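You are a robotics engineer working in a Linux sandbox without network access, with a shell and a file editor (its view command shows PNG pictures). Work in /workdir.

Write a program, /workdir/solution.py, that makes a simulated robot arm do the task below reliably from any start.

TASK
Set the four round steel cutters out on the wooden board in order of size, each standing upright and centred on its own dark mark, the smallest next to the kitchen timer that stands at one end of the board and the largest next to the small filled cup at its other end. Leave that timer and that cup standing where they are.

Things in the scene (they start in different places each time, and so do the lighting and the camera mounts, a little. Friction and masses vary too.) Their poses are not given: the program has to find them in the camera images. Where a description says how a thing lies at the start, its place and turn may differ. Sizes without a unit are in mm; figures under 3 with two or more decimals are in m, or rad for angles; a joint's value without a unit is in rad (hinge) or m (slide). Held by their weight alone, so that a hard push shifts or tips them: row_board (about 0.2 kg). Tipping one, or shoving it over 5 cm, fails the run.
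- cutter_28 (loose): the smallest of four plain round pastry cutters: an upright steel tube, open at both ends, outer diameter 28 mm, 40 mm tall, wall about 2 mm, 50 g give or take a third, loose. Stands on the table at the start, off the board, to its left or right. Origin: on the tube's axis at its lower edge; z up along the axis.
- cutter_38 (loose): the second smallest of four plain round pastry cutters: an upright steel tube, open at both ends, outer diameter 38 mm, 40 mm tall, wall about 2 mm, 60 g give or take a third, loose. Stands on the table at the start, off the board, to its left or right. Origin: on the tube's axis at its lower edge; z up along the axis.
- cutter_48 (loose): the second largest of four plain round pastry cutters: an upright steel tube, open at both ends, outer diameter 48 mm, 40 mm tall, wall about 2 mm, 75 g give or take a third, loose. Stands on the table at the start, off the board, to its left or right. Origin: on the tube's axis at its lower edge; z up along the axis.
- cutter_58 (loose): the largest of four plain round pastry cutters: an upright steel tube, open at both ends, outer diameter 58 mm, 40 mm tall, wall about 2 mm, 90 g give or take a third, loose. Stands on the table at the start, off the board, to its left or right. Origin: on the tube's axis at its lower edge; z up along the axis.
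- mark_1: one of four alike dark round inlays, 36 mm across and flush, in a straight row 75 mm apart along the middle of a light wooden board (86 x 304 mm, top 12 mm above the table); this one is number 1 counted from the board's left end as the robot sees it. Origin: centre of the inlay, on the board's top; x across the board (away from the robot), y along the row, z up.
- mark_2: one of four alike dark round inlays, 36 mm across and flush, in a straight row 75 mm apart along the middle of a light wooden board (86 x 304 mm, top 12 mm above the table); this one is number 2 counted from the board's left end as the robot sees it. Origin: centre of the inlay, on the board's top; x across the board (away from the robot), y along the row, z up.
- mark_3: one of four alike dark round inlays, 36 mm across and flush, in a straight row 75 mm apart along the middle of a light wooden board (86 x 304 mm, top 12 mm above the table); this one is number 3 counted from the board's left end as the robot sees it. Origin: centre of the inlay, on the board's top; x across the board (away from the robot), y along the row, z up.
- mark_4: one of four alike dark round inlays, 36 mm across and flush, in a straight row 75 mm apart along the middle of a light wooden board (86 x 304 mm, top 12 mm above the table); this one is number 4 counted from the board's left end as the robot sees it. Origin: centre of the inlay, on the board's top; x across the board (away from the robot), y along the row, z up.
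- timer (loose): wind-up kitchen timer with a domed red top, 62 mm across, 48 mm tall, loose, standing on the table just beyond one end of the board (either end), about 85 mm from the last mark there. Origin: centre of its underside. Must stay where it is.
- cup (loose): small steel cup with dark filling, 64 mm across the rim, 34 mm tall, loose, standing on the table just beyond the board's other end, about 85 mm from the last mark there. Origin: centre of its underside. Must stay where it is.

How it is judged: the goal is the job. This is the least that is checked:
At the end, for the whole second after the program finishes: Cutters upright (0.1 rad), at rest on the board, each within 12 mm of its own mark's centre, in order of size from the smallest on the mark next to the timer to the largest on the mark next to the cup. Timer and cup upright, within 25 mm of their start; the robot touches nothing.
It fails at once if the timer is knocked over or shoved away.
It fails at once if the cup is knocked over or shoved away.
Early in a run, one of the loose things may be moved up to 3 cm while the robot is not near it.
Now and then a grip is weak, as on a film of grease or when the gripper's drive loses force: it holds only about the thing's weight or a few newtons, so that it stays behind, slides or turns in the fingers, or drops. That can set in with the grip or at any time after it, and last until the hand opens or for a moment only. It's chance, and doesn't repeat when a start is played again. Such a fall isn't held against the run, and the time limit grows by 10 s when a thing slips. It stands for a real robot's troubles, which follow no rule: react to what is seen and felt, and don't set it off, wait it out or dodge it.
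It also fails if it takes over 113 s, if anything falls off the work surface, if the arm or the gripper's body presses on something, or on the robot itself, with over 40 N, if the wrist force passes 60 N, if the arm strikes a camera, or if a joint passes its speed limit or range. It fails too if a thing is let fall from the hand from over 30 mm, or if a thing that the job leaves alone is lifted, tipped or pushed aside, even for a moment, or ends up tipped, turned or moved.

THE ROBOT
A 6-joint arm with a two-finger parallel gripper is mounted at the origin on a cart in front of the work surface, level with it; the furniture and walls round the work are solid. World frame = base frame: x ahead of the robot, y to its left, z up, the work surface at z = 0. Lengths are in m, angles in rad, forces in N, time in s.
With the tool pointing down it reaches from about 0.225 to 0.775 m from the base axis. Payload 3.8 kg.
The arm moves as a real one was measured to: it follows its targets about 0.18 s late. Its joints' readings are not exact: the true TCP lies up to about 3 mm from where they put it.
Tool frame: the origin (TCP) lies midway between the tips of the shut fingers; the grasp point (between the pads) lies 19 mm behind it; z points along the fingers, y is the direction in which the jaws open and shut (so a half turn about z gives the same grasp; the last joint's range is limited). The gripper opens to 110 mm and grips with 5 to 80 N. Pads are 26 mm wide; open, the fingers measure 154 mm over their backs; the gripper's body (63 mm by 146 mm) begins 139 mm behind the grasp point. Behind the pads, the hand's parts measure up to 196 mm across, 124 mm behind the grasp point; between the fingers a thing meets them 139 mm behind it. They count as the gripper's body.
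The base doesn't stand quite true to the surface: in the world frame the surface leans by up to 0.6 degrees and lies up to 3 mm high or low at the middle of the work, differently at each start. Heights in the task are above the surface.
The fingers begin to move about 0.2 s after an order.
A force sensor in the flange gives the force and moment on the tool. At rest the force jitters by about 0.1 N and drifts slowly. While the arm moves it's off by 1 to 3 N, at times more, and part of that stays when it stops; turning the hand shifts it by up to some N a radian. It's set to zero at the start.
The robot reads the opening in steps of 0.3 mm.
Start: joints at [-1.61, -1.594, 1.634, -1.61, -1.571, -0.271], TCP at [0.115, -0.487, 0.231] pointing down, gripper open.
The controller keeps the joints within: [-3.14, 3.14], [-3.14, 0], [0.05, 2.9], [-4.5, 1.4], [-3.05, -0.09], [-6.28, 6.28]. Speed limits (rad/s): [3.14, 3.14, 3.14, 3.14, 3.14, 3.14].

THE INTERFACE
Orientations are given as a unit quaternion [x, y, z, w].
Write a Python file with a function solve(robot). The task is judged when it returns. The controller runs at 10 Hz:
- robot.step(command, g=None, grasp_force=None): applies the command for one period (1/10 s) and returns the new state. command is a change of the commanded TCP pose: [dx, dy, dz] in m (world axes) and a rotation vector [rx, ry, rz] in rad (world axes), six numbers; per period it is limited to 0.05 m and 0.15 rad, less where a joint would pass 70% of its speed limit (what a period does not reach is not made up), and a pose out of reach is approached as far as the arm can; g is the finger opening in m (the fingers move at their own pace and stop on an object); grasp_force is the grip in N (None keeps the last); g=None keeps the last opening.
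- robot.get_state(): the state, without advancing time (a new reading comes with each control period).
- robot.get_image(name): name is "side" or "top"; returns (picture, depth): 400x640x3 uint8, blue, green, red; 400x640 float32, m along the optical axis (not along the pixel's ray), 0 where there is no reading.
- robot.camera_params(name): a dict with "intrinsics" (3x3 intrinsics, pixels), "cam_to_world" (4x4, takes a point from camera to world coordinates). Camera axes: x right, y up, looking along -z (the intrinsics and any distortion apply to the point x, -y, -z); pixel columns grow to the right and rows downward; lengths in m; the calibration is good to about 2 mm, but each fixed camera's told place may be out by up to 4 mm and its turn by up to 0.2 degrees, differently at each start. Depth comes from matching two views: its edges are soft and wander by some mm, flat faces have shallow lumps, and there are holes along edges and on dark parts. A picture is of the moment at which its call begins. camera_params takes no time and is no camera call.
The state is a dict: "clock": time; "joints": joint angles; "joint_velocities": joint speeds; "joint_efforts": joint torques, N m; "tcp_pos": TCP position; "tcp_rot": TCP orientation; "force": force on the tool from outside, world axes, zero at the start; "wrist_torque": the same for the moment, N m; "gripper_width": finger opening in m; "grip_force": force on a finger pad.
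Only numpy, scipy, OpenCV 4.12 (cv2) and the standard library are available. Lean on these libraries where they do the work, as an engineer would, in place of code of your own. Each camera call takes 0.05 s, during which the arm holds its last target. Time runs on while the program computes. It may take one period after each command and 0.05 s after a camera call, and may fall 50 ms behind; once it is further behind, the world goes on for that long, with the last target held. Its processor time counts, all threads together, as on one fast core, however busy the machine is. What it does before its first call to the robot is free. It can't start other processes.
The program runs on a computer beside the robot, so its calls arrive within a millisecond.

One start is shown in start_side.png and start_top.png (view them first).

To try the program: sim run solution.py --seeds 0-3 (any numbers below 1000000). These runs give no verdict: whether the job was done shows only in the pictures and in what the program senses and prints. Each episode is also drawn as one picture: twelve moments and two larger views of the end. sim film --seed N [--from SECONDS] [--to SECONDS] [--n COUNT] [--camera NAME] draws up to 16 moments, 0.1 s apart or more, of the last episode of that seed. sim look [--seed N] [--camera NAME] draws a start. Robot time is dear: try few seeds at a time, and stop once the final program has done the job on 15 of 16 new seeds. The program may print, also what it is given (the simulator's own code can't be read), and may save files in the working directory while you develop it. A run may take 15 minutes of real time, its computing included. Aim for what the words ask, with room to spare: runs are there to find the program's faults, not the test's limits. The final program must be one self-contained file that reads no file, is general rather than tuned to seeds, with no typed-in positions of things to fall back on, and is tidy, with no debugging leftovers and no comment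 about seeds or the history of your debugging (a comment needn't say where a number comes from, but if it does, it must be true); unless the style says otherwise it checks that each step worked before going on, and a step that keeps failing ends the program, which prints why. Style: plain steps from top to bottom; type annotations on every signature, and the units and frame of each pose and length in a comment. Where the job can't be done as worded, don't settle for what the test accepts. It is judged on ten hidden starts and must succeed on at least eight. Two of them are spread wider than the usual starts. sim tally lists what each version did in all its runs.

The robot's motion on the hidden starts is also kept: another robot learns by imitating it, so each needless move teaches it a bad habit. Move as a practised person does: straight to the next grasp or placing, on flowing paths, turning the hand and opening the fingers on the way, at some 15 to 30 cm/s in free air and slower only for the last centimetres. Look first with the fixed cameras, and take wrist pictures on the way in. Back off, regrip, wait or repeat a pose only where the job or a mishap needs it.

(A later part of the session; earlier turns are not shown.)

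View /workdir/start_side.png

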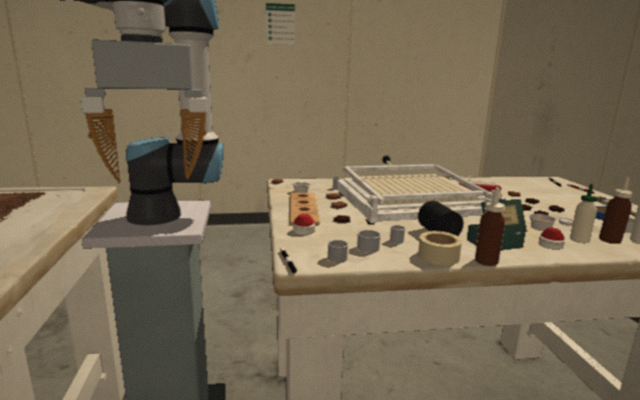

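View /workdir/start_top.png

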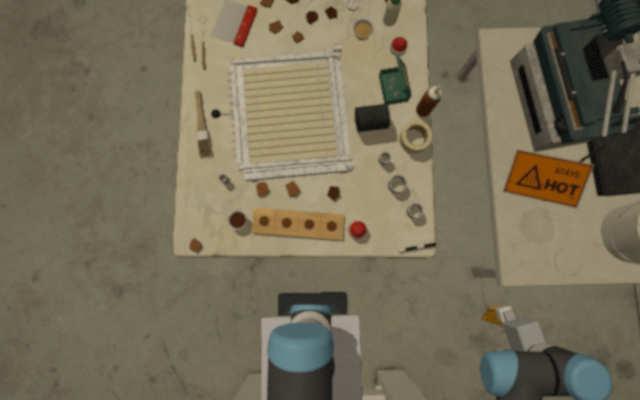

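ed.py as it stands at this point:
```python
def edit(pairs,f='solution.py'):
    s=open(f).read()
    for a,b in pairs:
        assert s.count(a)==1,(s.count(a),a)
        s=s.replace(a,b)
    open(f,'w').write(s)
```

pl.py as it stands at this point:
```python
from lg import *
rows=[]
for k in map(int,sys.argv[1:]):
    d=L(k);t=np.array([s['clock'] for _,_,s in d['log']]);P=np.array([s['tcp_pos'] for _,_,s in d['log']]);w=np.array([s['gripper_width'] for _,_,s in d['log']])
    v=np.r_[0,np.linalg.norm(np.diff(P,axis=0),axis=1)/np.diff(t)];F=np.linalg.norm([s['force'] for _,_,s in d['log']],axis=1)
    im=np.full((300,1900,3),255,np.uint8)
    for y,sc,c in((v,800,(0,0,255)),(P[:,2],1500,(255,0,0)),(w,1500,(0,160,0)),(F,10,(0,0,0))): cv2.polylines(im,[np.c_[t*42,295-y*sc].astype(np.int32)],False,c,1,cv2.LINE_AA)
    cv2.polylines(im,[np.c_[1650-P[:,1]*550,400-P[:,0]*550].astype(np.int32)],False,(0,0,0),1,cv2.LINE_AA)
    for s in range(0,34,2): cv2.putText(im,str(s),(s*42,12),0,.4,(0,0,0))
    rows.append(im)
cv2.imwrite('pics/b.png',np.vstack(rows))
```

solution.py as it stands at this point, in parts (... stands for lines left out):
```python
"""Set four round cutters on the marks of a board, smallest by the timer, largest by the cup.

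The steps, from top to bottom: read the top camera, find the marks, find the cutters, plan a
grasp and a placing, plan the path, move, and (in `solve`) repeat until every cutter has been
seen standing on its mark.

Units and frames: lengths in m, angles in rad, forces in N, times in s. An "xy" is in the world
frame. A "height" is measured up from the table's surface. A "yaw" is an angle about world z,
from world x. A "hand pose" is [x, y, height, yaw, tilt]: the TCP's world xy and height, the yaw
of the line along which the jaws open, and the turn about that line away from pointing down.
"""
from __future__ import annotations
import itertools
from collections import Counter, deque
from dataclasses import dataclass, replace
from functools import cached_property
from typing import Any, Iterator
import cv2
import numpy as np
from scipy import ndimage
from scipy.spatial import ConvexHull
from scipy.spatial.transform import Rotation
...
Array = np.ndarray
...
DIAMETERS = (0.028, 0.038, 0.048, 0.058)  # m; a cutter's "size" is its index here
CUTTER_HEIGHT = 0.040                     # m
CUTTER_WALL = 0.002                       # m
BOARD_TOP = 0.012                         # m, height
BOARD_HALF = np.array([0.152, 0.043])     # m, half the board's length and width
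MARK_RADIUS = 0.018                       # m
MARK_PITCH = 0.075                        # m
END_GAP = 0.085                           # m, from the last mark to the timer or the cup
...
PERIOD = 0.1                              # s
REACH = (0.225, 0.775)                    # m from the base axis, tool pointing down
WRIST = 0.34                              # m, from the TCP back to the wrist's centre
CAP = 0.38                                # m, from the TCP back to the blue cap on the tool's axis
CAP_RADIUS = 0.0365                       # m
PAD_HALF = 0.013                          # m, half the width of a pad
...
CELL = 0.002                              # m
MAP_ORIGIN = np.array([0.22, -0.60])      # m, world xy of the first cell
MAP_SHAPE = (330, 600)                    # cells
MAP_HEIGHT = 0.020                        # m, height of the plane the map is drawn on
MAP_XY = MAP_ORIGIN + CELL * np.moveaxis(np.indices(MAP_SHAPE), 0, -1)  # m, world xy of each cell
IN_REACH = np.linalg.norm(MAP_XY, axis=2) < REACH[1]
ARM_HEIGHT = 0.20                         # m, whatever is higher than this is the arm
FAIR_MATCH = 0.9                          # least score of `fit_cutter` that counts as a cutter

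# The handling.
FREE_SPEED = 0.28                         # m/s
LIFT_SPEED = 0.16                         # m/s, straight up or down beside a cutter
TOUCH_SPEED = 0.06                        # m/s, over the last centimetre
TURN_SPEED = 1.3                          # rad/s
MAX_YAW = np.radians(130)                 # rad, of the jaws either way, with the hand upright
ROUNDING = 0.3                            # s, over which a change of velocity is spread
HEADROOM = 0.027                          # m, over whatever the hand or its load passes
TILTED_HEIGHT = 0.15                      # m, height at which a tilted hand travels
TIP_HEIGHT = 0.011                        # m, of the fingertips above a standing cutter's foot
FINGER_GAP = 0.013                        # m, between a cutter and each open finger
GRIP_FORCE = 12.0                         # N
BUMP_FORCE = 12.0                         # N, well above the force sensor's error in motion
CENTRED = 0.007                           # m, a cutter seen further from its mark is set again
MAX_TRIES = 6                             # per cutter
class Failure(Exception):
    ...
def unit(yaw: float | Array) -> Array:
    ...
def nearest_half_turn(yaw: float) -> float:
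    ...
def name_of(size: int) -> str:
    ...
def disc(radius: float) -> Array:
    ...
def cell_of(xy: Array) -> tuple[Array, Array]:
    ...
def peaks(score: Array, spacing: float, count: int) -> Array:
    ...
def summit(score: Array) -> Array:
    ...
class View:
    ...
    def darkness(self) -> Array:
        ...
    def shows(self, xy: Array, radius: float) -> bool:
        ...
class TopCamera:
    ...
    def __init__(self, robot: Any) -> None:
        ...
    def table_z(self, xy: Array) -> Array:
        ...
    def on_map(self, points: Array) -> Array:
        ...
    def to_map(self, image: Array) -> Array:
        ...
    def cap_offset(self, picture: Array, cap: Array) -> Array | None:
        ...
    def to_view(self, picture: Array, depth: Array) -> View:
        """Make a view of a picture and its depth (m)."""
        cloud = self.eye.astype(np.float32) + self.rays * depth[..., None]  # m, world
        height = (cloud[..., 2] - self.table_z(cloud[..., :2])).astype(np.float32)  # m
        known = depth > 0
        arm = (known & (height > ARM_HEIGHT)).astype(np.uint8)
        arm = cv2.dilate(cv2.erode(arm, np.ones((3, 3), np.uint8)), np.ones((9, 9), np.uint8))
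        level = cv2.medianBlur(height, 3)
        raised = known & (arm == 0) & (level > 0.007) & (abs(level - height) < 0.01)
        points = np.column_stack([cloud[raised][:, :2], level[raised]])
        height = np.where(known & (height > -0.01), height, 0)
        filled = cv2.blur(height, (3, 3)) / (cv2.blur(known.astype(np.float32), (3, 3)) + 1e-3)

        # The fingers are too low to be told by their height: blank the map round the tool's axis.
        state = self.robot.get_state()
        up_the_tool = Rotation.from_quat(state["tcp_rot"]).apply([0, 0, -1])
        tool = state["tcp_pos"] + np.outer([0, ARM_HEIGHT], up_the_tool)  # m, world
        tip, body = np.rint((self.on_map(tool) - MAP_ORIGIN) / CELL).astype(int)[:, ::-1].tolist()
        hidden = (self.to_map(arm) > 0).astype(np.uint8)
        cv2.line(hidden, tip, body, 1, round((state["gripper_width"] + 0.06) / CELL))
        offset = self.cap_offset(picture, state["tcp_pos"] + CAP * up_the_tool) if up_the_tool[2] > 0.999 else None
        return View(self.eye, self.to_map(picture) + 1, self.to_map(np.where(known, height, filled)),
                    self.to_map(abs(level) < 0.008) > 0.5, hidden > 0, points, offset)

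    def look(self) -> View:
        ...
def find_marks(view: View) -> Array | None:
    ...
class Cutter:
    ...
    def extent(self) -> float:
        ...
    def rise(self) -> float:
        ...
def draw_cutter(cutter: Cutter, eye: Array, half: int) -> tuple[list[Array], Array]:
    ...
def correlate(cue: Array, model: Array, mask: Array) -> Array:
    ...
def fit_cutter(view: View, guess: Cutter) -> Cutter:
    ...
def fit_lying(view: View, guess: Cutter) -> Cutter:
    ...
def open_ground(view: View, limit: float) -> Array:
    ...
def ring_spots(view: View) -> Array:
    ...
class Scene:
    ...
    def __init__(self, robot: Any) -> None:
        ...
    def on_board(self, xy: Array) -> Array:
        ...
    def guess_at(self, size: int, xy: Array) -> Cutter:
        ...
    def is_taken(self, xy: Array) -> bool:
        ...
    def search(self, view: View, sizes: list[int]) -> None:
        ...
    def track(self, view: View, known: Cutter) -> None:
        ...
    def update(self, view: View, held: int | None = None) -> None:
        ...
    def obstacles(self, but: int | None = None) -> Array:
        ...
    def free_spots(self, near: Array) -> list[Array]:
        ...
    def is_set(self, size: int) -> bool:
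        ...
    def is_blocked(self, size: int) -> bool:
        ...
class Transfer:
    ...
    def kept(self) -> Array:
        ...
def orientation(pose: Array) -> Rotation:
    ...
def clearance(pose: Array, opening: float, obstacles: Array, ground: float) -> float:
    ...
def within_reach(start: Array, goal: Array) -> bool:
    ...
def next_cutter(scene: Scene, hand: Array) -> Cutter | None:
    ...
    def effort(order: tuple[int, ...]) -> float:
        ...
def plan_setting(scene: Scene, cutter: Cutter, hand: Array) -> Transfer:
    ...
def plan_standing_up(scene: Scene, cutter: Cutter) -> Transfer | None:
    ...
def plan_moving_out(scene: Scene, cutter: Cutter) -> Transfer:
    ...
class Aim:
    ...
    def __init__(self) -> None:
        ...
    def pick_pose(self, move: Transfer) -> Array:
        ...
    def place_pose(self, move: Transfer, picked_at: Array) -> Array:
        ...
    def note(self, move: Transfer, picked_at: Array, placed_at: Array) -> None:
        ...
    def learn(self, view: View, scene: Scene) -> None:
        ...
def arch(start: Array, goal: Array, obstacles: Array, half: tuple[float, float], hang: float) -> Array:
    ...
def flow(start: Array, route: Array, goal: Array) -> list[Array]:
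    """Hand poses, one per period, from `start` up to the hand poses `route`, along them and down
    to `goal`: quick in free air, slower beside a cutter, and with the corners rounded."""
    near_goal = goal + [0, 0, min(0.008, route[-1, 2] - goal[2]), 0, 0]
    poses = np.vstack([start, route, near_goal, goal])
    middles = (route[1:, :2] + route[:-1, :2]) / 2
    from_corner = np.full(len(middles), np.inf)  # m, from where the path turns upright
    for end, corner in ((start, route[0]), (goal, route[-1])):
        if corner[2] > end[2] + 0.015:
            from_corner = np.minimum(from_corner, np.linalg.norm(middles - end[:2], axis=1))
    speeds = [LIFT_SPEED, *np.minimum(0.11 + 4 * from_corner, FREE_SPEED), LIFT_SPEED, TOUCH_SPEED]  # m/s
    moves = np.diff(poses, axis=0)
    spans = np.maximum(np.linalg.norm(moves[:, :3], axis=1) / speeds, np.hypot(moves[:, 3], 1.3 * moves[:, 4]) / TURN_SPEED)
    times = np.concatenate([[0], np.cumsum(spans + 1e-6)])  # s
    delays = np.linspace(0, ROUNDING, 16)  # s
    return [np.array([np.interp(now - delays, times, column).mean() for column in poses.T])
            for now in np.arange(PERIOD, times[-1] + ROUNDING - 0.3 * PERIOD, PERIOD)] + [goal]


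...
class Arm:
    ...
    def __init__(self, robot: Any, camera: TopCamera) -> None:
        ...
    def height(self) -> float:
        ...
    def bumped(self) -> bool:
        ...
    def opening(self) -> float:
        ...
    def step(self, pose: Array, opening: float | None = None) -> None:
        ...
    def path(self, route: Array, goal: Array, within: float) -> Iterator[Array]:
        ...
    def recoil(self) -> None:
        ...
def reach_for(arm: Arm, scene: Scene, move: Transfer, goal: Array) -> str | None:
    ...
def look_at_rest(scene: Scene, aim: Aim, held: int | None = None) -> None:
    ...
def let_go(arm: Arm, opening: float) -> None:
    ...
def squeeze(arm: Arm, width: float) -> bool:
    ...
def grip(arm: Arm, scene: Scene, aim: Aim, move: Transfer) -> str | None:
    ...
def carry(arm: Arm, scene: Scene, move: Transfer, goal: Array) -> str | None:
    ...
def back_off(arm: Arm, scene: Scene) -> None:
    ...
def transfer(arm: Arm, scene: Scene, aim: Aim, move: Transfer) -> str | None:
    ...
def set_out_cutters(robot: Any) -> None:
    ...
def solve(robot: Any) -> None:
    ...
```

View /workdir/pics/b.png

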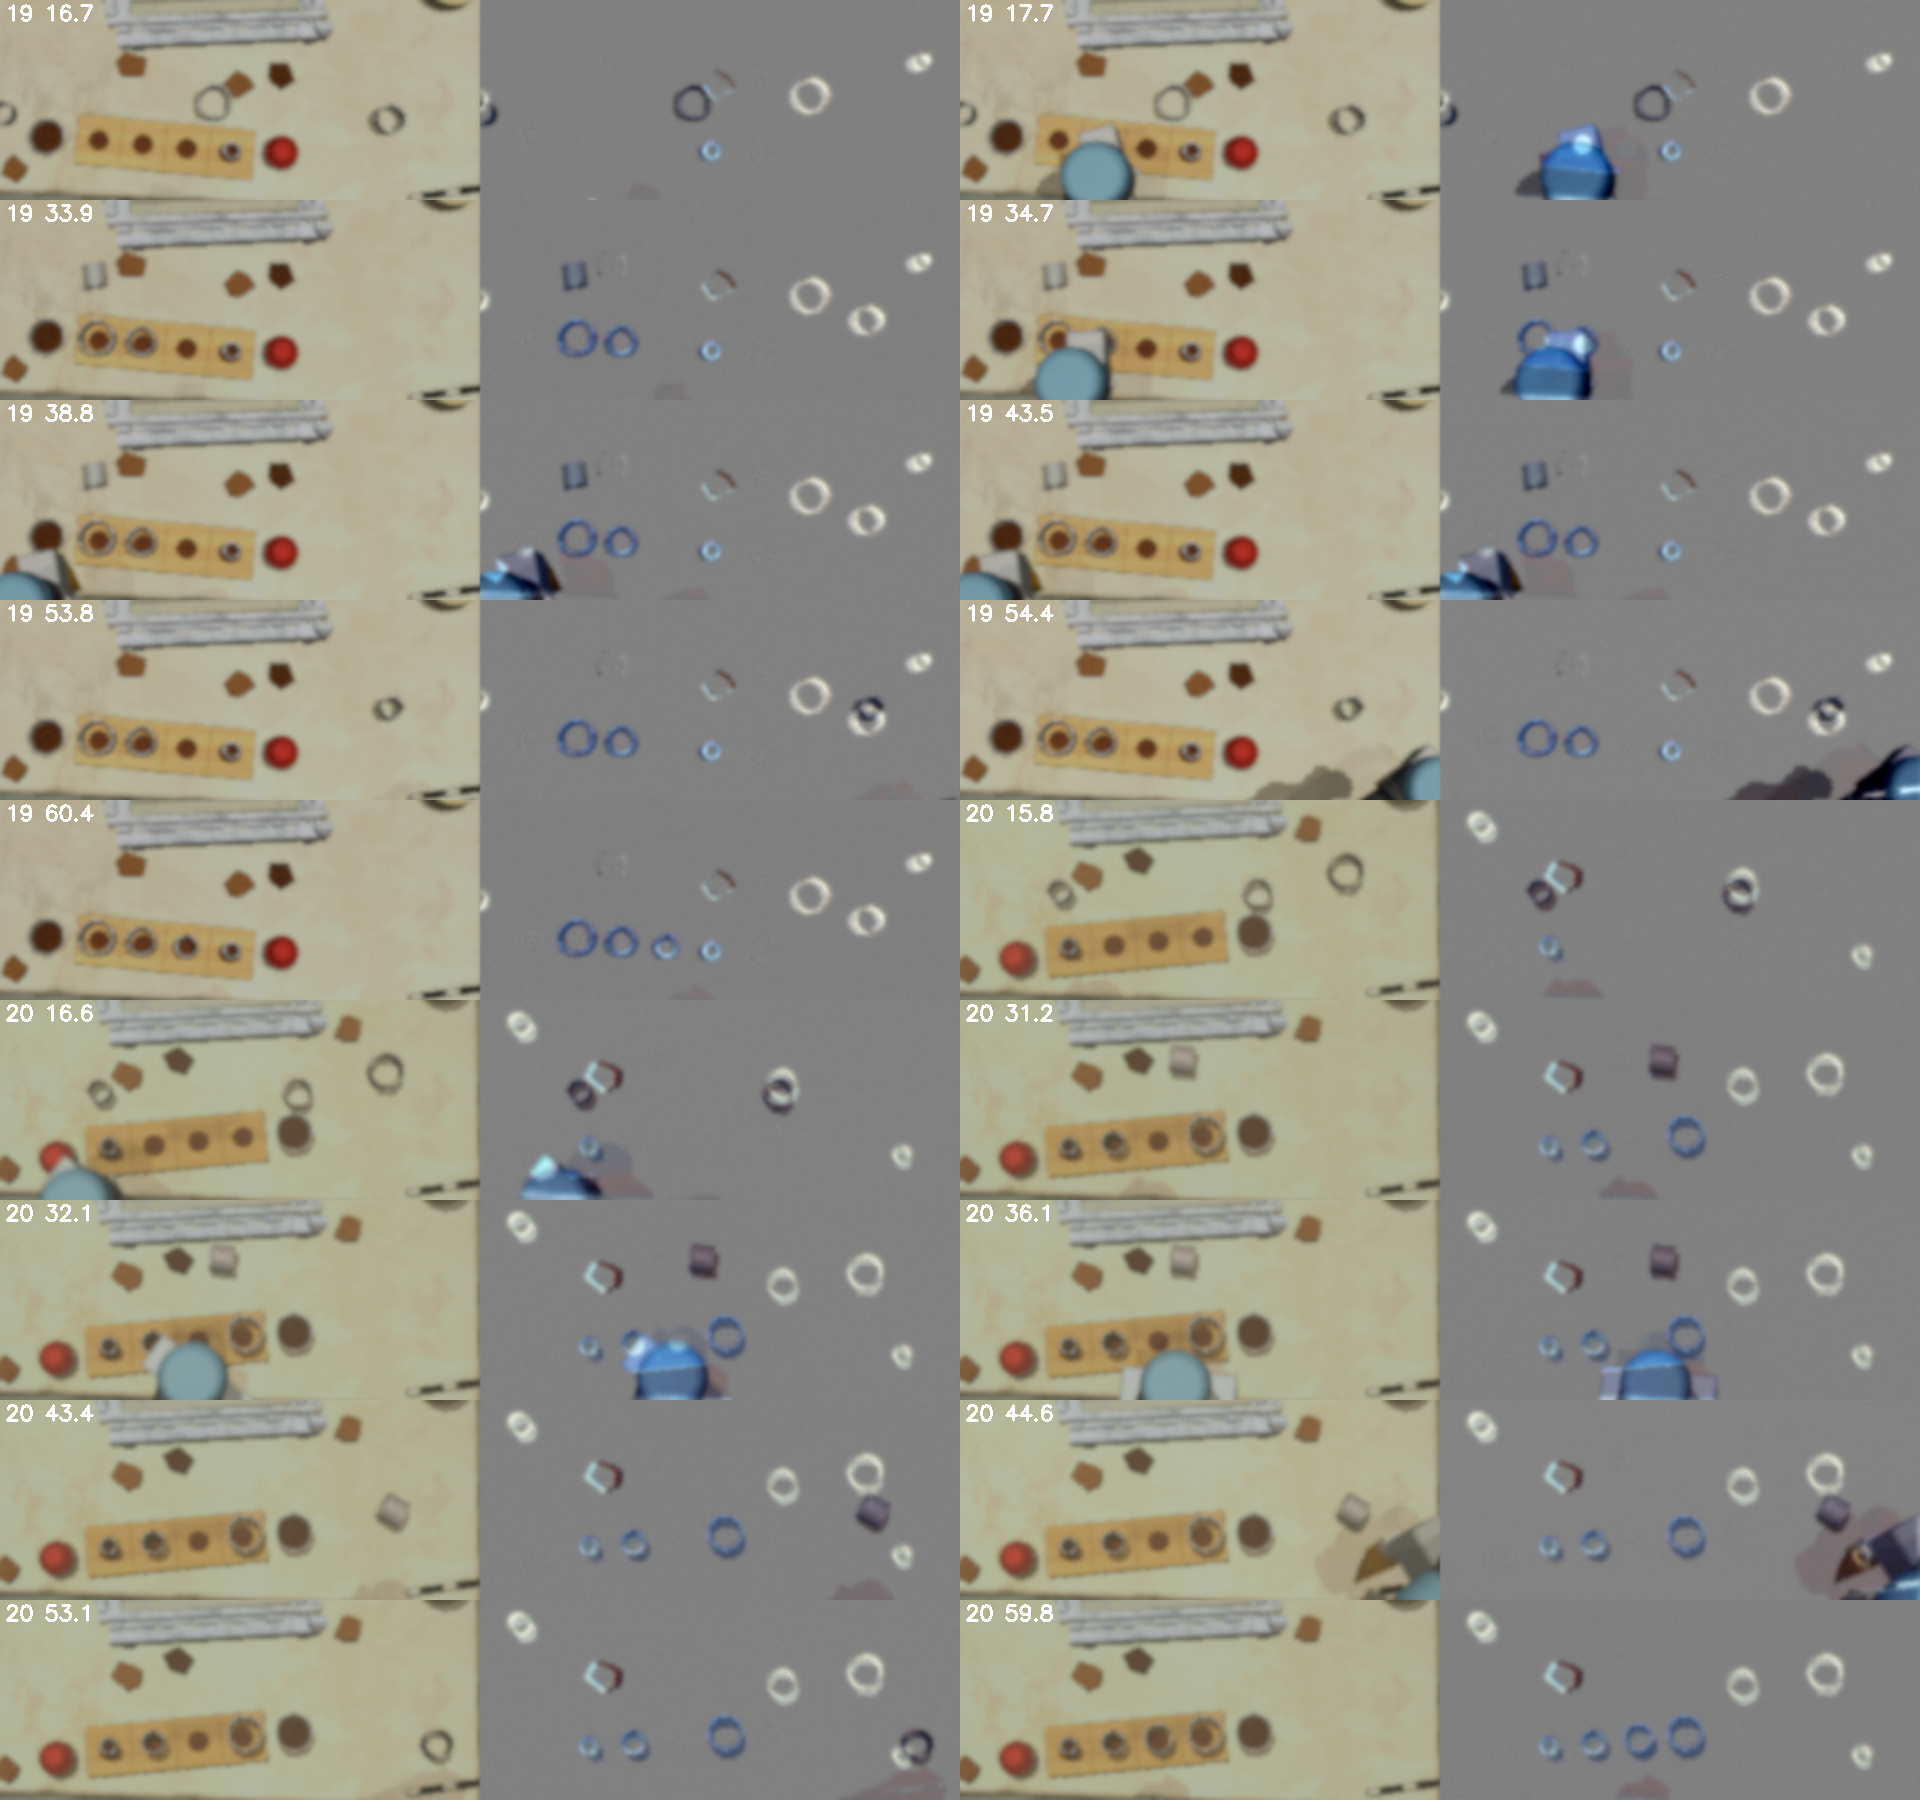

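```bash
cd /workdir; python3 - <<'E'
from ed import edit
edit([("    spans = np.maximum(np.linalg.norm(moves[:, :3], axis=1) / speeds, np.hypot","    spans = np.maximum(np.linalg.norm(moves[:, :3], axis=1) / speeds,  # s; tilting is slower than turning\n                       np.hypot"),
("# m/s, over the last centimetre","# m/s, over the last 8 mm"),
("plan the path, move, and (in `solve`) repeat until every cutter has been\nseen standing on its mark.","plan the path, move, and repeat until every cutter has been seen standing\non its mark."),
("        up_the_tool = Rotation.from_quat(state[\"tcp_rot\"]).apply([0, 0, -1])\n","        up_the_tool = Rotation.from_quat(state[\"tcp_rot\"]).apply([0, 0, -1])  # world, unit vector\n"),
])
E
awk 'length>120{print FILENAME": "FNR}' solution.py; sed -n 470,800p solution.py; python3 -m pyflakes solution.py; sim run solution.py --seeds 1000-1007
```

```text
            # A cutter's own points trail off behind its top edge, along the camera's rays.
            rays = self.clutter - view.eye
            at_top = view.eye[:2] + rays[:, :2] * (cutter.base + cutter.rise - view.eye[2]) / rays[:, 2:]  # m, world xy
            away = np.minimum(np.hypot(*(at_top - cutter.xy).T), np.hypot(*(self.clutter[:, :2] - cutter.xy).T))  # m
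            self.clutter = self.clutter[away > cutter.extent + 0.011]
        self.bare[~unseen] = view.bare[~unseen]

    def obstacles(self, but: int | None = None) -> Array:
        """World xy and height (m) of points on top of all things but the cutter of size `but`."""
        circle = unit(np.linspace(0, 2 * np.pi, 24)).T
        rims = [np.column_stack([cutter.xy + cutter.extent * circle, np.full(len(circle), cutter.base + cutter.rise)])
                for size, cutter in self.cutters.items() if size != but]
        return np.vstack([self.clutter, *rims])

    def free_spots(self, near: Array) -> list[Array]:
        """World xy (m) of roomy places on the bare table, the nearest to world xy `near` (m) first."""
        bare = cv2.medianBlur(self.bare.astype(np.uint8), 5)
        room = CELL * cv2.distanceTransform(np.pad(bare, 1), cv2.DIST_L2, 5)[1:-1, 1:-1]  # m
        easy = np.linalg.norm(MAP_XY, axis=2) < REACH[1] - 0.1
        spots = peaks(cv2.GaussianBlur(room * (easy & (room > 0.045)), (0, 0), 2), 0.03, 8)
        return sorted((xy for xy in spots if not self.is_taken(xy)), key=lambda xy: np.linalg.norm(xy - near))

    def is_set(self, size: int) -> bool:
        """Whether this cutter stands on its mark, as far as is known."""
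        cutter = self.cutters.get(size)
        return cutter is not None and cutter.axis is None and np.linalg.norm(cutter.xy - self.marks[size]) < CENTRED

    def is_blocked(self, size: int) -> bool:
        """Whether another cutter is in the way of this one's place on the board."""
        return any(np.linalg.norm(other.xy - self.marks[size]) < other.extent + DIAMETERS[size] / 2 + 0.006
                   for other in self.cutters.values() if other.size != size)


# ---------------------------------------------------------------------------------------------
# Step 4: choose the next cutter, and how to take it and put it down.

@dataclass
class Transfer:
    """One pick and place."""
    cutter: Cutter   # before
    result: Cutter   # after
    pick: Array      # hand pose
    place: Array     # hand pose
    width: float     # m, of the cutter between the pads
    opening: float   # m, of the fingers before the grip and after it

    @property
    def kept(self) -> Array:
        """Matrix from the cutter's world xy offset from the hand before the grip to that at the
        placing: closing the jaws centres it between them, but not along the pads."""
        return np.outer(unit(self.place[3] + np.pi / 2), unit(self.pick[3] + np.pi / 2))


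def orientation(pose: Array) -> Rotation:
    """World orientation of the tool at a hand pose."""
    return Rotation.from_euler("ZY", [pose[3] - np.pi / 2, np.pi + pose[4]])


def clearance(pose: Array, opening: float, obstacles: Array, ground: float) -> float:
    """Least distance (m) from the hand, at a hand pose and open by `opening` (m), to those
    `obstacles` (m, world xy and height) that rise above the height `ground` (m)."""
    radius = 0.13 if pose[4] == 0 else 0.40  # m
    near = (obstacles[:, 2] > ground + 0.007) & (np.hypot(*(obstacles[:, :2] - pose[:2]).T) < radius)
    local = orientation(pose).inv().apply(obstacles[near] - pose[:3])  # m, tool frame
    local[:, :2] = abs(local[:, :2])
    # Half thickness, half width and front end of the fingertips, the fingers (with a wide berth
    # for tall things), the body and the wrist.
    parts = np.array([[PAD_HALF, opening / 2 + 0.014, 0.0], [0.022, opening / 2 + 0.036, -0.045],
                      [0.034, 0.098, -0.140], [0.060, 0.098, -0.220]])  # m, tool frame
    return float(np.linalg.norm(np.maximum(local[:, None] - parts, 0), axis=2).min(initial=1.0))


def within_reach(start: Array, goal: Array) -> bool:
    """Whether the wrist stays well inside the arm's reach between two hand poses, however tilted."""
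    wrists = [pose[:3] - orientation(pose).apply([0, 0, WRIST]) for pose in np.linspace(start, goal, 7)]  # m, world
    return all(0.33 < np.hypot(wrist[0], wrist[1]) < REACH[1] - 0.02 for wrist in wrists)


def next_cutter(scene: Scene, hand: Array) -> Cutter | None:
    """The cutter to move next from the hand pose `hand`, if one is known to need it."""
    todo = [size for size, cutter in scene.cutters.items() if cutter.score > 0 and not scene.is_set(size)]
    strays = [size for size in todo if scene.cutters[size].base > 0 or scene.cutters[size].axis is not None]

    def effort(order: tuple[int, ...]) -> float:
        """Length (m) of the tour, with a little added for each set cutter to be climbed over and
        much for starting with a cutter that was not in the latest view."""
        stops = [hand[:2]] + [xy for size in order for xy in (scene.cutters[size].xy, scene.marks[size])]
        climbs = sum((scene.marks[early] - scene.marks[late]) @ (scene.cutters[late].xy - scene.marks[late]) > 0
                     for early, late in itertools.combinations(order, 2))
        return np.linalg.norm(np.diff(stops, axis=0), axis=1).sum() + 0.04 * climbs + (order[0] in scene.covered)

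    return scene.cutters[min(itertools.permutations(strays or todo), key=effort)[0]] if todo else None


def plan_setting(scene: Scene, cutter: Cutter, hand: Array) -> Transfer:
    """Take a standing cutter from above to its mark (or aside, if another is in the way there),
    with the jaws clear of other things and turned little from the hand pose `hand`."""
    result = Cutter(cutter.size, scene.marks[cutter.size], BOARD_TOP)
    if scene.is_blocked(cutter.size):
        spots = scene.free_spots(cutter.xy)
        if not spots:
            raise Failure(f"the mark of {name_of(cutter.size)} is blocked and the table has no free place")
        result = Cutter(cutter.size, spots[0], 0.0)
    width = DIAMETERS[cutter.size]
    yaws = np.arange(-MAX_YAW, MAX_YAW + 0.01, np.radians(10))
    obstacles = scene.obstacles(but=cutter.size)
    # In a tight spot the grasp is higher up, and then narrower too.
    for tip, gap in ((TIP_HEIGHT, FINGER_GAP), (2 * TIP_HEIGHT, FINGER_GAP), (2 * TIP_HEIGHT, FINGER_GAP / 2)):  # m
        poses, rooms = [], []
        for end in (cutter, result):
            near = obstacles[np.hypot(*(obstacles[:, :2] - end.xy).T) < 0.13]
            poses.append([np.array([*end.xy, end.base + tip, yaw, 0.0]) for yaw in yaws])
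            rooms.append(np.array([clearance(pose, width + 2 * gap, near, end.base) for pose in poses[-1]]))
        if min(rooms[0].max(), rooms[1].max()) > 0.4 * gap:
            crowding = 10 * np.maximum(1 - np.array(rooms) / 0.022, 0) ** 2
            cost = (crowding[0] + 0.5 * abs(yaws - hand[3]))[:, None] + crowding[1] + abs(yaws[:, None] - yaws)
            i, j = np.unravel_index(cost.argmin(), cost.shape)
            return Transfer(cutter, result, poses[0][i], poses[1][j], width, width + 2 * gap)
    raise Failure(f"there is no room for the fingers round {name_of(cutter.size)} or its mark")


def plan_standing_up(scene: Scene, cutter: Cutter) -> Transfer | None:
    """Stand a fallen cutter up on the table, if there is room: grasp it with the hand leaning one
    way along its axis and put it down leaning the other way."""
    width = DIAMETERS[cutter.size]
    opening = width + 2 * FINGER_GAP
    obstacles = scene.obstacles(but=cutter.size)
    turns = np.radians([0, 30, -30, 60, -60, 90, -90, 135, -135, 180])
    choices = sorted(itertools.product(scene.free_spots(cutter.xy), turns),
                     key=lambda choice: np.linalg.norm(choice[0] - cutter.xy) + 0.15 * abs(choice[1]))
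    centre = np.array([*cutter.xy, cutter.base + width / 2])  # m, world xy and height
    yaw = nearest_half_turn(cutter.axis + np.pi / 2)
    for tilt in np.radians([45, -45, 30, -30]):
        tip = max(width / 2 - 0.008, 0.007 + PAD_HALF * abs(np.sin(tilt)))  # m, above what the cutter rests on
        pick = np.array([*cutter.xy, cutter.base + tip, yaw, tilt])
        if not within_reach(pick, pick) or clearance(pick, opening, obstacles, cutter.base) < 0.006:
            continue
        to_tcp = orientation(pick).inv().apply(pick[:3] - centre)  # m, tool frame, from the cutter's centre
        for spot, turn in choices:
            place = np.array([*spot, CUTTER_HEIGHT / 2, yaw + turn, tilt - np.copysign(np.pi / 2, tilt)])
            place[:3] += orientation(place).apply(to_tcp)
            if within_reach(pick, place) and clearance(place, opening, obstacles, 0.0) > 0.015:
                return Transfer(cutter, Cutter(cutter.size, spot, 0.0), pick, place, width, opening)
    return None


def plan_moving_out(scene: Scene, cutter: Cutter) -> Transfer:
    """Take a fallen cutter from above, by its round side or by its ends, and lay it where it
    can be stood up."""
    diameter = DIAMETERS[cutter.size]
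    obstacles = scene.obstacles(but=cutter.size)
    tip = max(diameter / 2 - 0.012, 0.007)  # m, above what the cutter rests on
    grasps = ((np.pi / 2, diameter), (0.0, CUTTER_HEIGHT))  # rad from the cutter's axis to the jaws, m between them
    for gap, (turn, width) in itertools.product((FINGER_GAP, FINGER_GAP / 2), grasps):
        pick = np.array([*cutter.xy, cutter.base + tip, nearest_half_turn(cutter.axis + turn), 0.0])
        if clearance(pick, width + 2 * gap, obstacles, cutter.base) < 0.003:
            continue
        for spot in scene.free_spots(cutter.xy):
            # With its axis square to the line from the base, the hand can lean along it either way.
            result = Cutter(cutter.size, spot, 0.0, np.arctan2(spot[1], spot[0]) + np.pi / 2)
            place = np.array([*spot, tip, nearest_half_turn(result.axis + turn), 0.0])
            if clearance(place, width + 2 * gap, obstacles, 0.0) > 0.006 and plan_standing_up(scene, result):
                return Transfer(cutter, result, pick, place, width, width + 2 * gap)
    raise Failure(f"{name_of(cutter.size)} has fallen over where the hand cannot get at it")


class Aim:
    """Learns how far the camera's places are from the arm's: at first from where the wrist's cap
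    shows, and then also from where the cutters end up."""

    def __init__(self) -> None:
        self.shift = np.zeros(2)              # m, world xy, to be added to a place from the camera
        self.cap_offsets: list[Array] = []    # m, world xy
        self.terms: list[Array] = []          # each outcome says: terms @ shift = values
        self.values: list[Array] = []         # m, world xy
        self.pending: dict[int, tuple[Array, Array]] = {}  # by size, placings not yet seen

    def pick_pose(self, move: Transfer) -> Array:
        """The hand pose to command for the grasp."""
        return move.pick + [*self.shift, 0, 0, 0]

    def place_pose(self, move: Transfer, picked_at: Array) -> Array:
        """The hand pose to command for the placing, after a grasp at the hand pose `picked_at`."""
        in_hand = move.kept @ (self.pick_pose(move) - picked_at)[:2]  # m, world xy
        return move.place + [*(self.shift - in_hand), 0, 0, 0]

    def note(self, move: Transfer, picked_at: Array, placed_at: Array) -> None:
        """Remember a placing on a mark, made between these two hand poses."""
        expected = placed_at[:2] + move.kept @ (move.pick - picked_at)[:2]  # m, world xy, were there no shift
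        self.pending[move.cutter.size] = (np.eye(2) - move.kept, expected)

    def learn(self, view: View, scene: Scene) -> None:
        """Use a view taken with the arm at rest, once the scene has taken it in."""
        if view.offset is not None:
            self.cap_offsets.append(view.offset)
        for size in list(self.pending):
            cutter = scene.cutters.get(size)
            if cutter is None or cutter.score > 0:
                terms, expected = self.pending.pop(size)
                if cutter and cutter.axis is None and np.linalg.norm(expected - terms @ self.shift - cutter.xy) < 0.011:
                    self.terms.append(terms)
                    self.values.append(expected - cutter.xy)
        by_cap = np.median(self.cap_offsets or [np.zeros(2)], axis=0)  # m, world xy
        self.shift = np.linalg.lstsq(np.vstack([np.eye(2), *self.terms]), np.concatenate([by_cap, *self.values]))[0]


# ---------------------------------------------------------------------------------------------
# Step 5: plan the path.

def arch(start: Array, goal: Array, obstacles: Array, half: tuple[float, float], hang: float) -> Array:
    """Hand poses of a low arch from above the hand pose `start` to above `goal`, for a hand and
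    load that reach `half` (m, along and across the jaws) to the sides and `hang` (m) below the
    TCP. The arch is straight unless a slight bend saves climbing over something tall."""
    share = np.linspace(0, 1, 25)
    line = start + np.outer(share, goal - start)
    if start[4] or goal[4]:
        line[:, 2] = TILTED_HEIGHT
        return line
    way = goal[:2] - start[:2]
    sideways = np.array([-way[1], way[0]]) / (np.linalg.norm(way) + 1e-9)
    obstacles = obstacles[(obstacles[:, 2] > BOARD_TOP)
                          & (abs(obstacles[:, :2] - line[12, :2]) < abs(way) / 2 + 0.15).all(axis=1)]
    berth = np.where(obstacles[:, 2] > 0.06, 0.028, 0.014)  # m
    for bend in (0.0, 0.025, -0.025, 0.05, -0.05, 0.075, -0.075, 0.0):  # m; straight after all if no bend helps
        route = line.copy()
        route[:, :2] += np.outer(4 * share * (1 - share) * bend, sideways)
        for pose in route:
            local = (obstacles[:, :2] - pose[:2]) @ np.array([unit(pose[3]), unit(pose[3] + np.pi / 2)]).T
            below = np.hypot(*np.maximum(abs(local) - half, 0).T) < berth
            pose[2] = obstacles[below, 2].max(initial=BOARD_TOP)
        if route[:, 2].max() < 0.075:
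            break
    route[:, 2] += hang + HEADROOM
    route[[0, -1], 2] = np.maximum(route[[0, -1], 2], [start[2], goal[2]])
    hull = ConvexHull(np.vstack([np.column_stack([share, route[:, 2]]), [[0, -1], [1, -1]]])).vertices
    top = np.sort(hull[hull < len(share)])
    route[:, 2] = np.interp(share, share[top], route[top, 2])
    return route


def flow(start: Array, route: Array, goal: Array) -> list[Array]:
    """Hand poses, one per period, from `start` up to the hand poses `route`, along them and down
    to `goal`: quick in free air, slower beside a cutter, and with the corners rounded."""
    near_goal = goal + [0, 0, min(0.008, route[-1, 2] - goal[2]), 0, 0]
    poses = np.vstack([start, route, near_goal, goal])
    middles = (route[1:, :2] + route[:-1, :2]) / 2
    from_corner = np.full(len(middles), np.inf)  # m, from where the path turns upright
    for end, corner in ((start, route[0]), (goal, route[-1])):
        if corner[2] > end[2] + 0.015:
            from_corner = np.minimum(from_corner, np.linalg.norm(middles - end[:2], axis=1))
    speeds = [LIFT_SPEED, *np.minimum(0.11 + 4 * from_corner, FREE_SPEED), LIFT_SPEED, TOUCH_SPEED]  # m/s
    moves = np.diff(poses, axis=0)
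    spans = np.maximum(np.linalg.norm(moves[:, :3], axis=1) / speeds,  # s; tilting is slower than turning
                       np.hypot(moves[:, 3], 1.3 * moves[:, 4]) / TURN_SPEED)
    times = np.concatenate([[0], np.cumsum(spans + 1e-6)])  # s
    delays = np.linspace(0, ROUNDING, 16)  # s
    return [np.array([np.interp(now - delays, times, column).mean() for column in poses.T])
            for now in np.arange(PERIOD, times[-1] + ROUNDING - 0.3 * PERIOD, PERIOD)] + [goal]


# ---------------------------------------------------------------------------------------------
# Step 6: move.

class Arm:
    """Commands hand poses and keeps the robot's latest state."""

    def __init__(self, robot: Any, camera: TopCamera) -> None:
        self.robot = robot
        self.camera = camera
        self.state = robot.get_state()
        self.position = np.array(self.state["tcp_pos"])            # m, world, as commanded
        self.rotation = Rotation.from_quat(self.state["tcp_rot"])  # world, as commanded
        jaws = self.rotation.apply([0, 1, 0])
        self.pose = np.array([*self.position[:2], self.height, np.arctan2(jaws[1], jaws[0]), 0.0])  # as commanded
        self.forces = deque([self.state["force"]], maxlen=6)       # N, world, the latest readings

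    @property
    def height(self) -> float:
        """Measured height (m) of the TCP."""
        return float(self.state["tcp_pos"][2] - self.camera.table_z(self.state["tcp_pos"][:2]))

    @property
    def bumped(self) -> bool:
        """Whether the hand or its load has just run into something; slow drift does not count."""
        before, now = self.forces[0], self.forces[-1]
        return bool(np.linalg.norm(now - before) > BUMP_FORCE and np.linalg.norm(now) > np.linalg.norm(before))

    @property
    def opening(self) -> float:
        """Measured opening (m) of the fingers."""
        return float(self.state["gripper_width"])

    def step(self, pose: Array, opening: float | None = None) -> None:
        """Command a hand pose, and a finger opening (m), for one period."""
        position = np.array([*pose[:2], pose[2] + self.camera.table_z(pose[:2])])  # m, world
        rotation = orientation(pose)
        change = np.concatenate([position - self.position, (rotation * self.rotation.inv()).as_rotvec()])
        self.state = self.robot.step(change, g=opening, grasp_force=GRIP_FORCE)
        self.pose, self.position, self.rotation = pose, position, rotation
        self.forces.append(self.state["force"])

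    def path(self, route: Array, goal: Array, within: float) -> Iterator[Array]:
        """Hand poses to command on the way along `route` to the hand pose `goal`, until the arm,
        which lags behind, is `within` (m) of it."""
        yield from flow(self.pose, route, goal)
        for _ in range(10):
            if np.linalg.norm(self.state["tcp_pos"] - self.position) < within:
                return
            yield goal
        raise Failure(f"the arm cannot get to {np.round(self.position, 3)}")

    def recoil(self) -> None:
        """Pull up at once, away from whatever is under the fingers."""
        clear = self.height + 0.02  # m
        for _ in range(2):
            self.step(self.pose + [0, 0, np.clip(clear - self.pose[2], 0, 0.04), 0, 0])


def reach_for(arm: Arm, scene: Scene, move: Transfer, goal: Array) -> str | None:
    """Bring the open fingers down round the cutter, to the hand pose `goal`.
    Returns what went wrong, if anything."""
    cutter = move.cutter
    half = (max(move.opening, arm.opening) / 2 + 0.015, PAD_HALF)  # m
    route = arch(arm.pose, goal, scene.obstacles(), half, 0.0)
    in_sight, last_view = True, None
    for count, pose in enumerate(arm.path(route, goal, within=0.006)):
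        arm.step(pose, move.opening if arm.height > BOARD_TOP + CUTTER_HEIGHT + 0.005 else None)
        if arm.bumped:
            arm.recoil()
            scene.cutters.pop(cutter.size, None)
            return "the fingers bumped into something"
seed 1000: ran (23.5 s, 0.25 s of it while the program computed)
  peaks (forces smoothed over 0.04 s; joint_speed as a share of its limit): {'wrist_N': 2.52, 'joint_speed': 0.25}
  printed:
    Done in 4 tries. Seen off their marks, from the smallest cutter up: 1.9 mm, 1.7 mm, 1.5 mm, 2.1 mm
seed 1001: ran (27.34 s, 0.14 s of it while the program computed)
  peaks (forces smoothed over 0.04 s; joint_speed as a share of its limit): {'wrist_N': 2.51, 'joint_speed': 0.3}
  printed:
    Done in 4 tries. Seen off their marks, from the smallest cutter up: 5.4 mm, 2.4 mm, 3.3 mm, 3.1 mm
seed 1002: ran (25.69 s, 0.19 s of it while the program computed)
  peaks (forces smoothed over 0.04 s; joint_speed as a share of its limit): {'wrist_N': 4.1, 'joint_speed': 0.3}
  printed:
    Done in 4 tries. Seen off their marks, from the smallest cutter up: 1.5 mm, 1.0 mm, 1.3 mm, 1.5 mm
seed 1003: ran (24.44 s, 0.19 s of it while the program computed)
  peaks (forces smoothed over 0.04 s; joint_speed as a share of its limit): {'wrist_N': 23.55, 'joint_speed': 0.33}
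  printed:
    Done in 4 tries. Seen off their marks, from the smallest cutter up: 1.1 mm, 1.6 mm, 0.8 mm, 4.4 mm
seed 1004: ran (25.36 s, 0.31 s of it while the program computed)
  peaks (forces smoothed over 0.04 s; joint_speed as a share of its limit): {'wrist_N': 3.25, 'joint_speed': 0.3}
  printed:
    Done in 4 tries. Seen off their marks, from the smallest cutter up: 1.9 mm, 3.5 mm, 4.4 mm, 2.5 mm
seed 1005: ran (24.13 s, 0.18 s of it while the program computed)
  peaks (forces smoothed over 0.04 s; joint_speed as a share of its limit): {'wrist_N': 9.77, 'joint_speed': 0.26}
  printed:
    Done in 4 tries. Seen off their marks, from the smallest cutter up: 0.9 mm, 4.8 mm, 4.9 mm, 4.1 mm
seed 1006: ran (25.46 s, 0.26 s of it while the program computed)
  peaks (forces smoothed over 0.04 s; joint_speed as a share of its limit): {'wrist_N': 6.88, 'joint_speed': 0.28}
  printed:
    Done in 4 tries. Seen off their marks, from the smallest cutter up: 1.0 mm, 2.6 mm, 0.7 mm, 1.2 mm
seed 1007: ran (25.39 s, 0.29 s of it while the program computed)
  peaks (forces smoothed over 0.04 s; joint_speed as a share of its limit): {'wrist_N': 6.09, 'joint_speed': 0.3}
  printed:
    Done in 4 tries. Seen off their marks, from the smallest cutter up: 1.0 mm, 3.3 mm, 1.6 mm, 1.1 mm
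seed 1000 drawn, picture: /workdir/pics/film_74_1000.png
seed 1001 drawn, picture: /workdir/pics/film_74_1001.png
seed 1002 drawn, picture: /workdir/pics/film_74_1002.png
seed 1003 drawn, picture: /workdir/pics/film_74_1003.png
seed 1004 drawn, picture: /workdir/pics/film_74_1004.png
seed 1005 drawn, picture: /workdir/pics/film_74_1005.png
seed 1006 drawn, picture: /workdir/pics/film_74_1006.png
seed 1007 drawn, picture: /workdir/pics/film_74_1007.png
8 run
```

```bash
cd /workdir; sim run solution.py --seeds 1008-1015 | grep -v drawn; sim tally | tail -3; python3 -c "
import cv2,glob,numpy as np
f=sorted(glob.glob('pics/film_*_10[01]?.png'),key=lambda s:s[-8:]);ims=[]
for p in f:
    x=cv2.resize(cv2.imread(p)[845:975,140:450],None,fx=1.55,fy=1.55,interpolation=cv2.INTER_CUBIC);cv2.putText(x,p[-8:-4],(3,18),0,.6,(0,0,0),2);ims.append(x)
cv2.imwrite('pics/b.png',np.vstack([np.hstack(ims[i:i+4]) for i in range(0,16,4)]))"
```

View /workdir/pics/b.png

```text
seed 1008: ran (28.2 s, 0.15 s of it while the program computed)
  peaks (forces smoothed over 0.04 s; joint_speed as a share of its limit): {'wrist_N': 9.44, 'joint_speed': 0.37}
  printed:
    Done in 4 tries. Seen off their marks, from the smallest cutter up: 3.8 mm, 3.5 mm, 1.9 mm, 2.1 mm
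seed 1009: ran (31.47 s, 0.47 s of it while the program computed)
  peaks (forces smoothed over 0.04 s; joint_speed as a share of its limit): {'wrist_N': 13.65, 'joint_speed': 0.26}
  printed:
    4.2 s, the 48 mm cutter: it slipped out of the fingers
    Done in 5 tries. Seen off their marks, from the smallest cutter up: 0.2 mm, 0.3 mm, 1.4 mm, 0.2 mm
seed 1010: ran (25.12 s, 0.33 s of it while the program computed)
  peaks (forces smoothed over 0.04 s; joint_speed as a share of its limit): {'wrist_N': 11.07, 'joint_speed': 0.3}
  printed:
    Done in 4 tries. Seen off their marks, from the smallest cutter up: 2.1 mm, 0.7 mm, 2.0 mm, 0.7 mm
seed 1011: ran (25.97 s, 0.22 s of it while the program computed)
  peaks (forces smoothed over 0.04 s; joint_speed as a share of its limit): {'wrist_N': 11.53, 'joint_speed': 0.24}
  printed:
    Done in 4 tries. Seen off their marks, from the smallest cutter up: 3.8 mm, 4.3 mm, 2.5 mm, 1.9 mm
seed 1012: ran (25.79 s, 0.24 s of it while the program computed)
  peaks (forces smoothed over 0.04 s; joint_speed as a share of its limit): {'wrist_N': 8.96, 'joint_speed': 0.26}
  printed:
    Done in 4 tries. Seen off their marks, from the smallest cutter up: 2.4 mm, 1.6 mm, 2.2 mm, 1.3 mm
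seed 1013: ran (31.26 s, 0.26 s of it while the program computed)
  peaks (forces smoothed over 0.04 s; joint_speed as a share of its limit): {'wrist_N': 2.59, 'joint_speed': 0.3}
  printed:
    16.1 s, the 58 mm cutter: it slipped out of the fingers
    Done in 5 tries. Seen off their marks, from the smallest cutter up: 0.2 mm, 2.9 mm, 1.0 mm, 1.3 mm
seed 1014: ran (24.95 s, 0.3 s of it while the program computed)
  peaks (forces smoothed over 0.04 s; joint_speed as a share of its limit): {'wrist_N': 2.07, 'joint_speed': 0.29}
  printed:
    Done in 4 tries. Seen off their marks, from the smallest cutter up: 1.5 mm, 1.7 mm, 2.7 mm, 0.8 mm
seed 1015: ran (24.71 s, 0.31 s of it while the program computed)
  peaks (forces smoothed over 0.04 s; joint_speed as a share of its limit): {'wrist_N': 4.37, 'joint_speed': 0.29}
  printed:
    Done in 4 tries. Seen off their marks, from the smallest cutter up: 1.8 mm, 3.8 mm, 3.7 mm, 0.3 mm
8 run
version 10, devdrop.py: 1 runs, on seeds 100; peak wrist force 26 N, highest fall 4 mm, largest shift of a thing to be left alone 0 mm
version 11, devdrop.py: 2 runs, on seeds 100-101; peak wrist force 6 N, highest fall 38 mm, largest shift of a thing to be left alone 12 mm
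version 12, solution.py as it stands: 16 runs, on seeds 1000-1015; peak wrist force 24 N, highest fall 1 mm, largest shift of a thing to be left alone 0 mm
```

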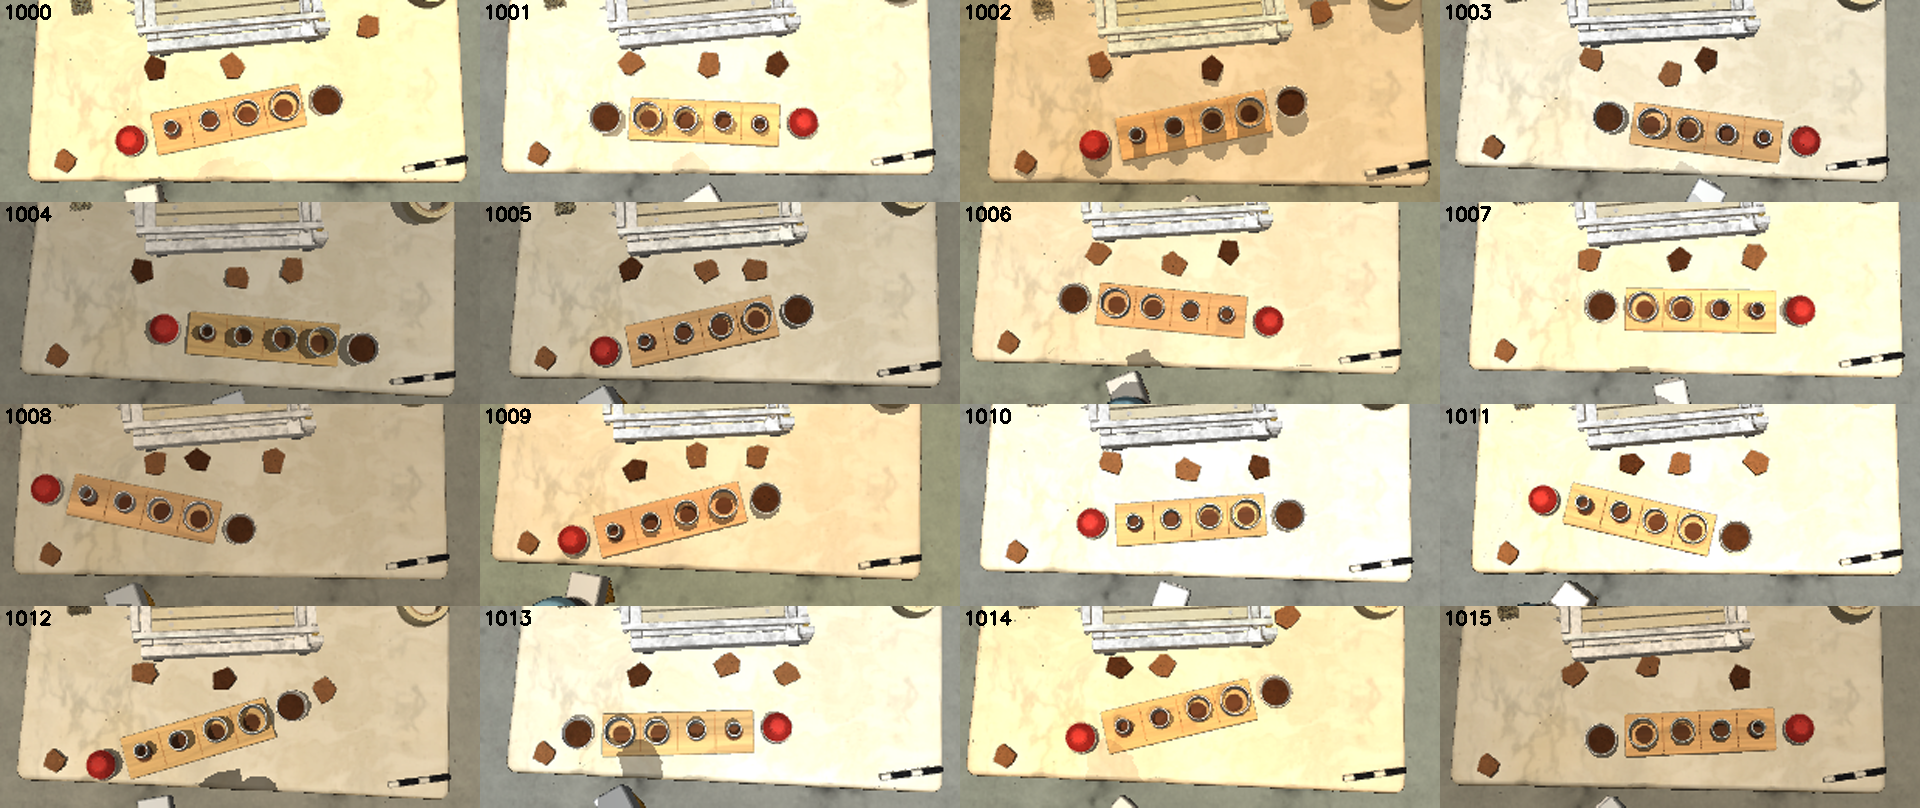

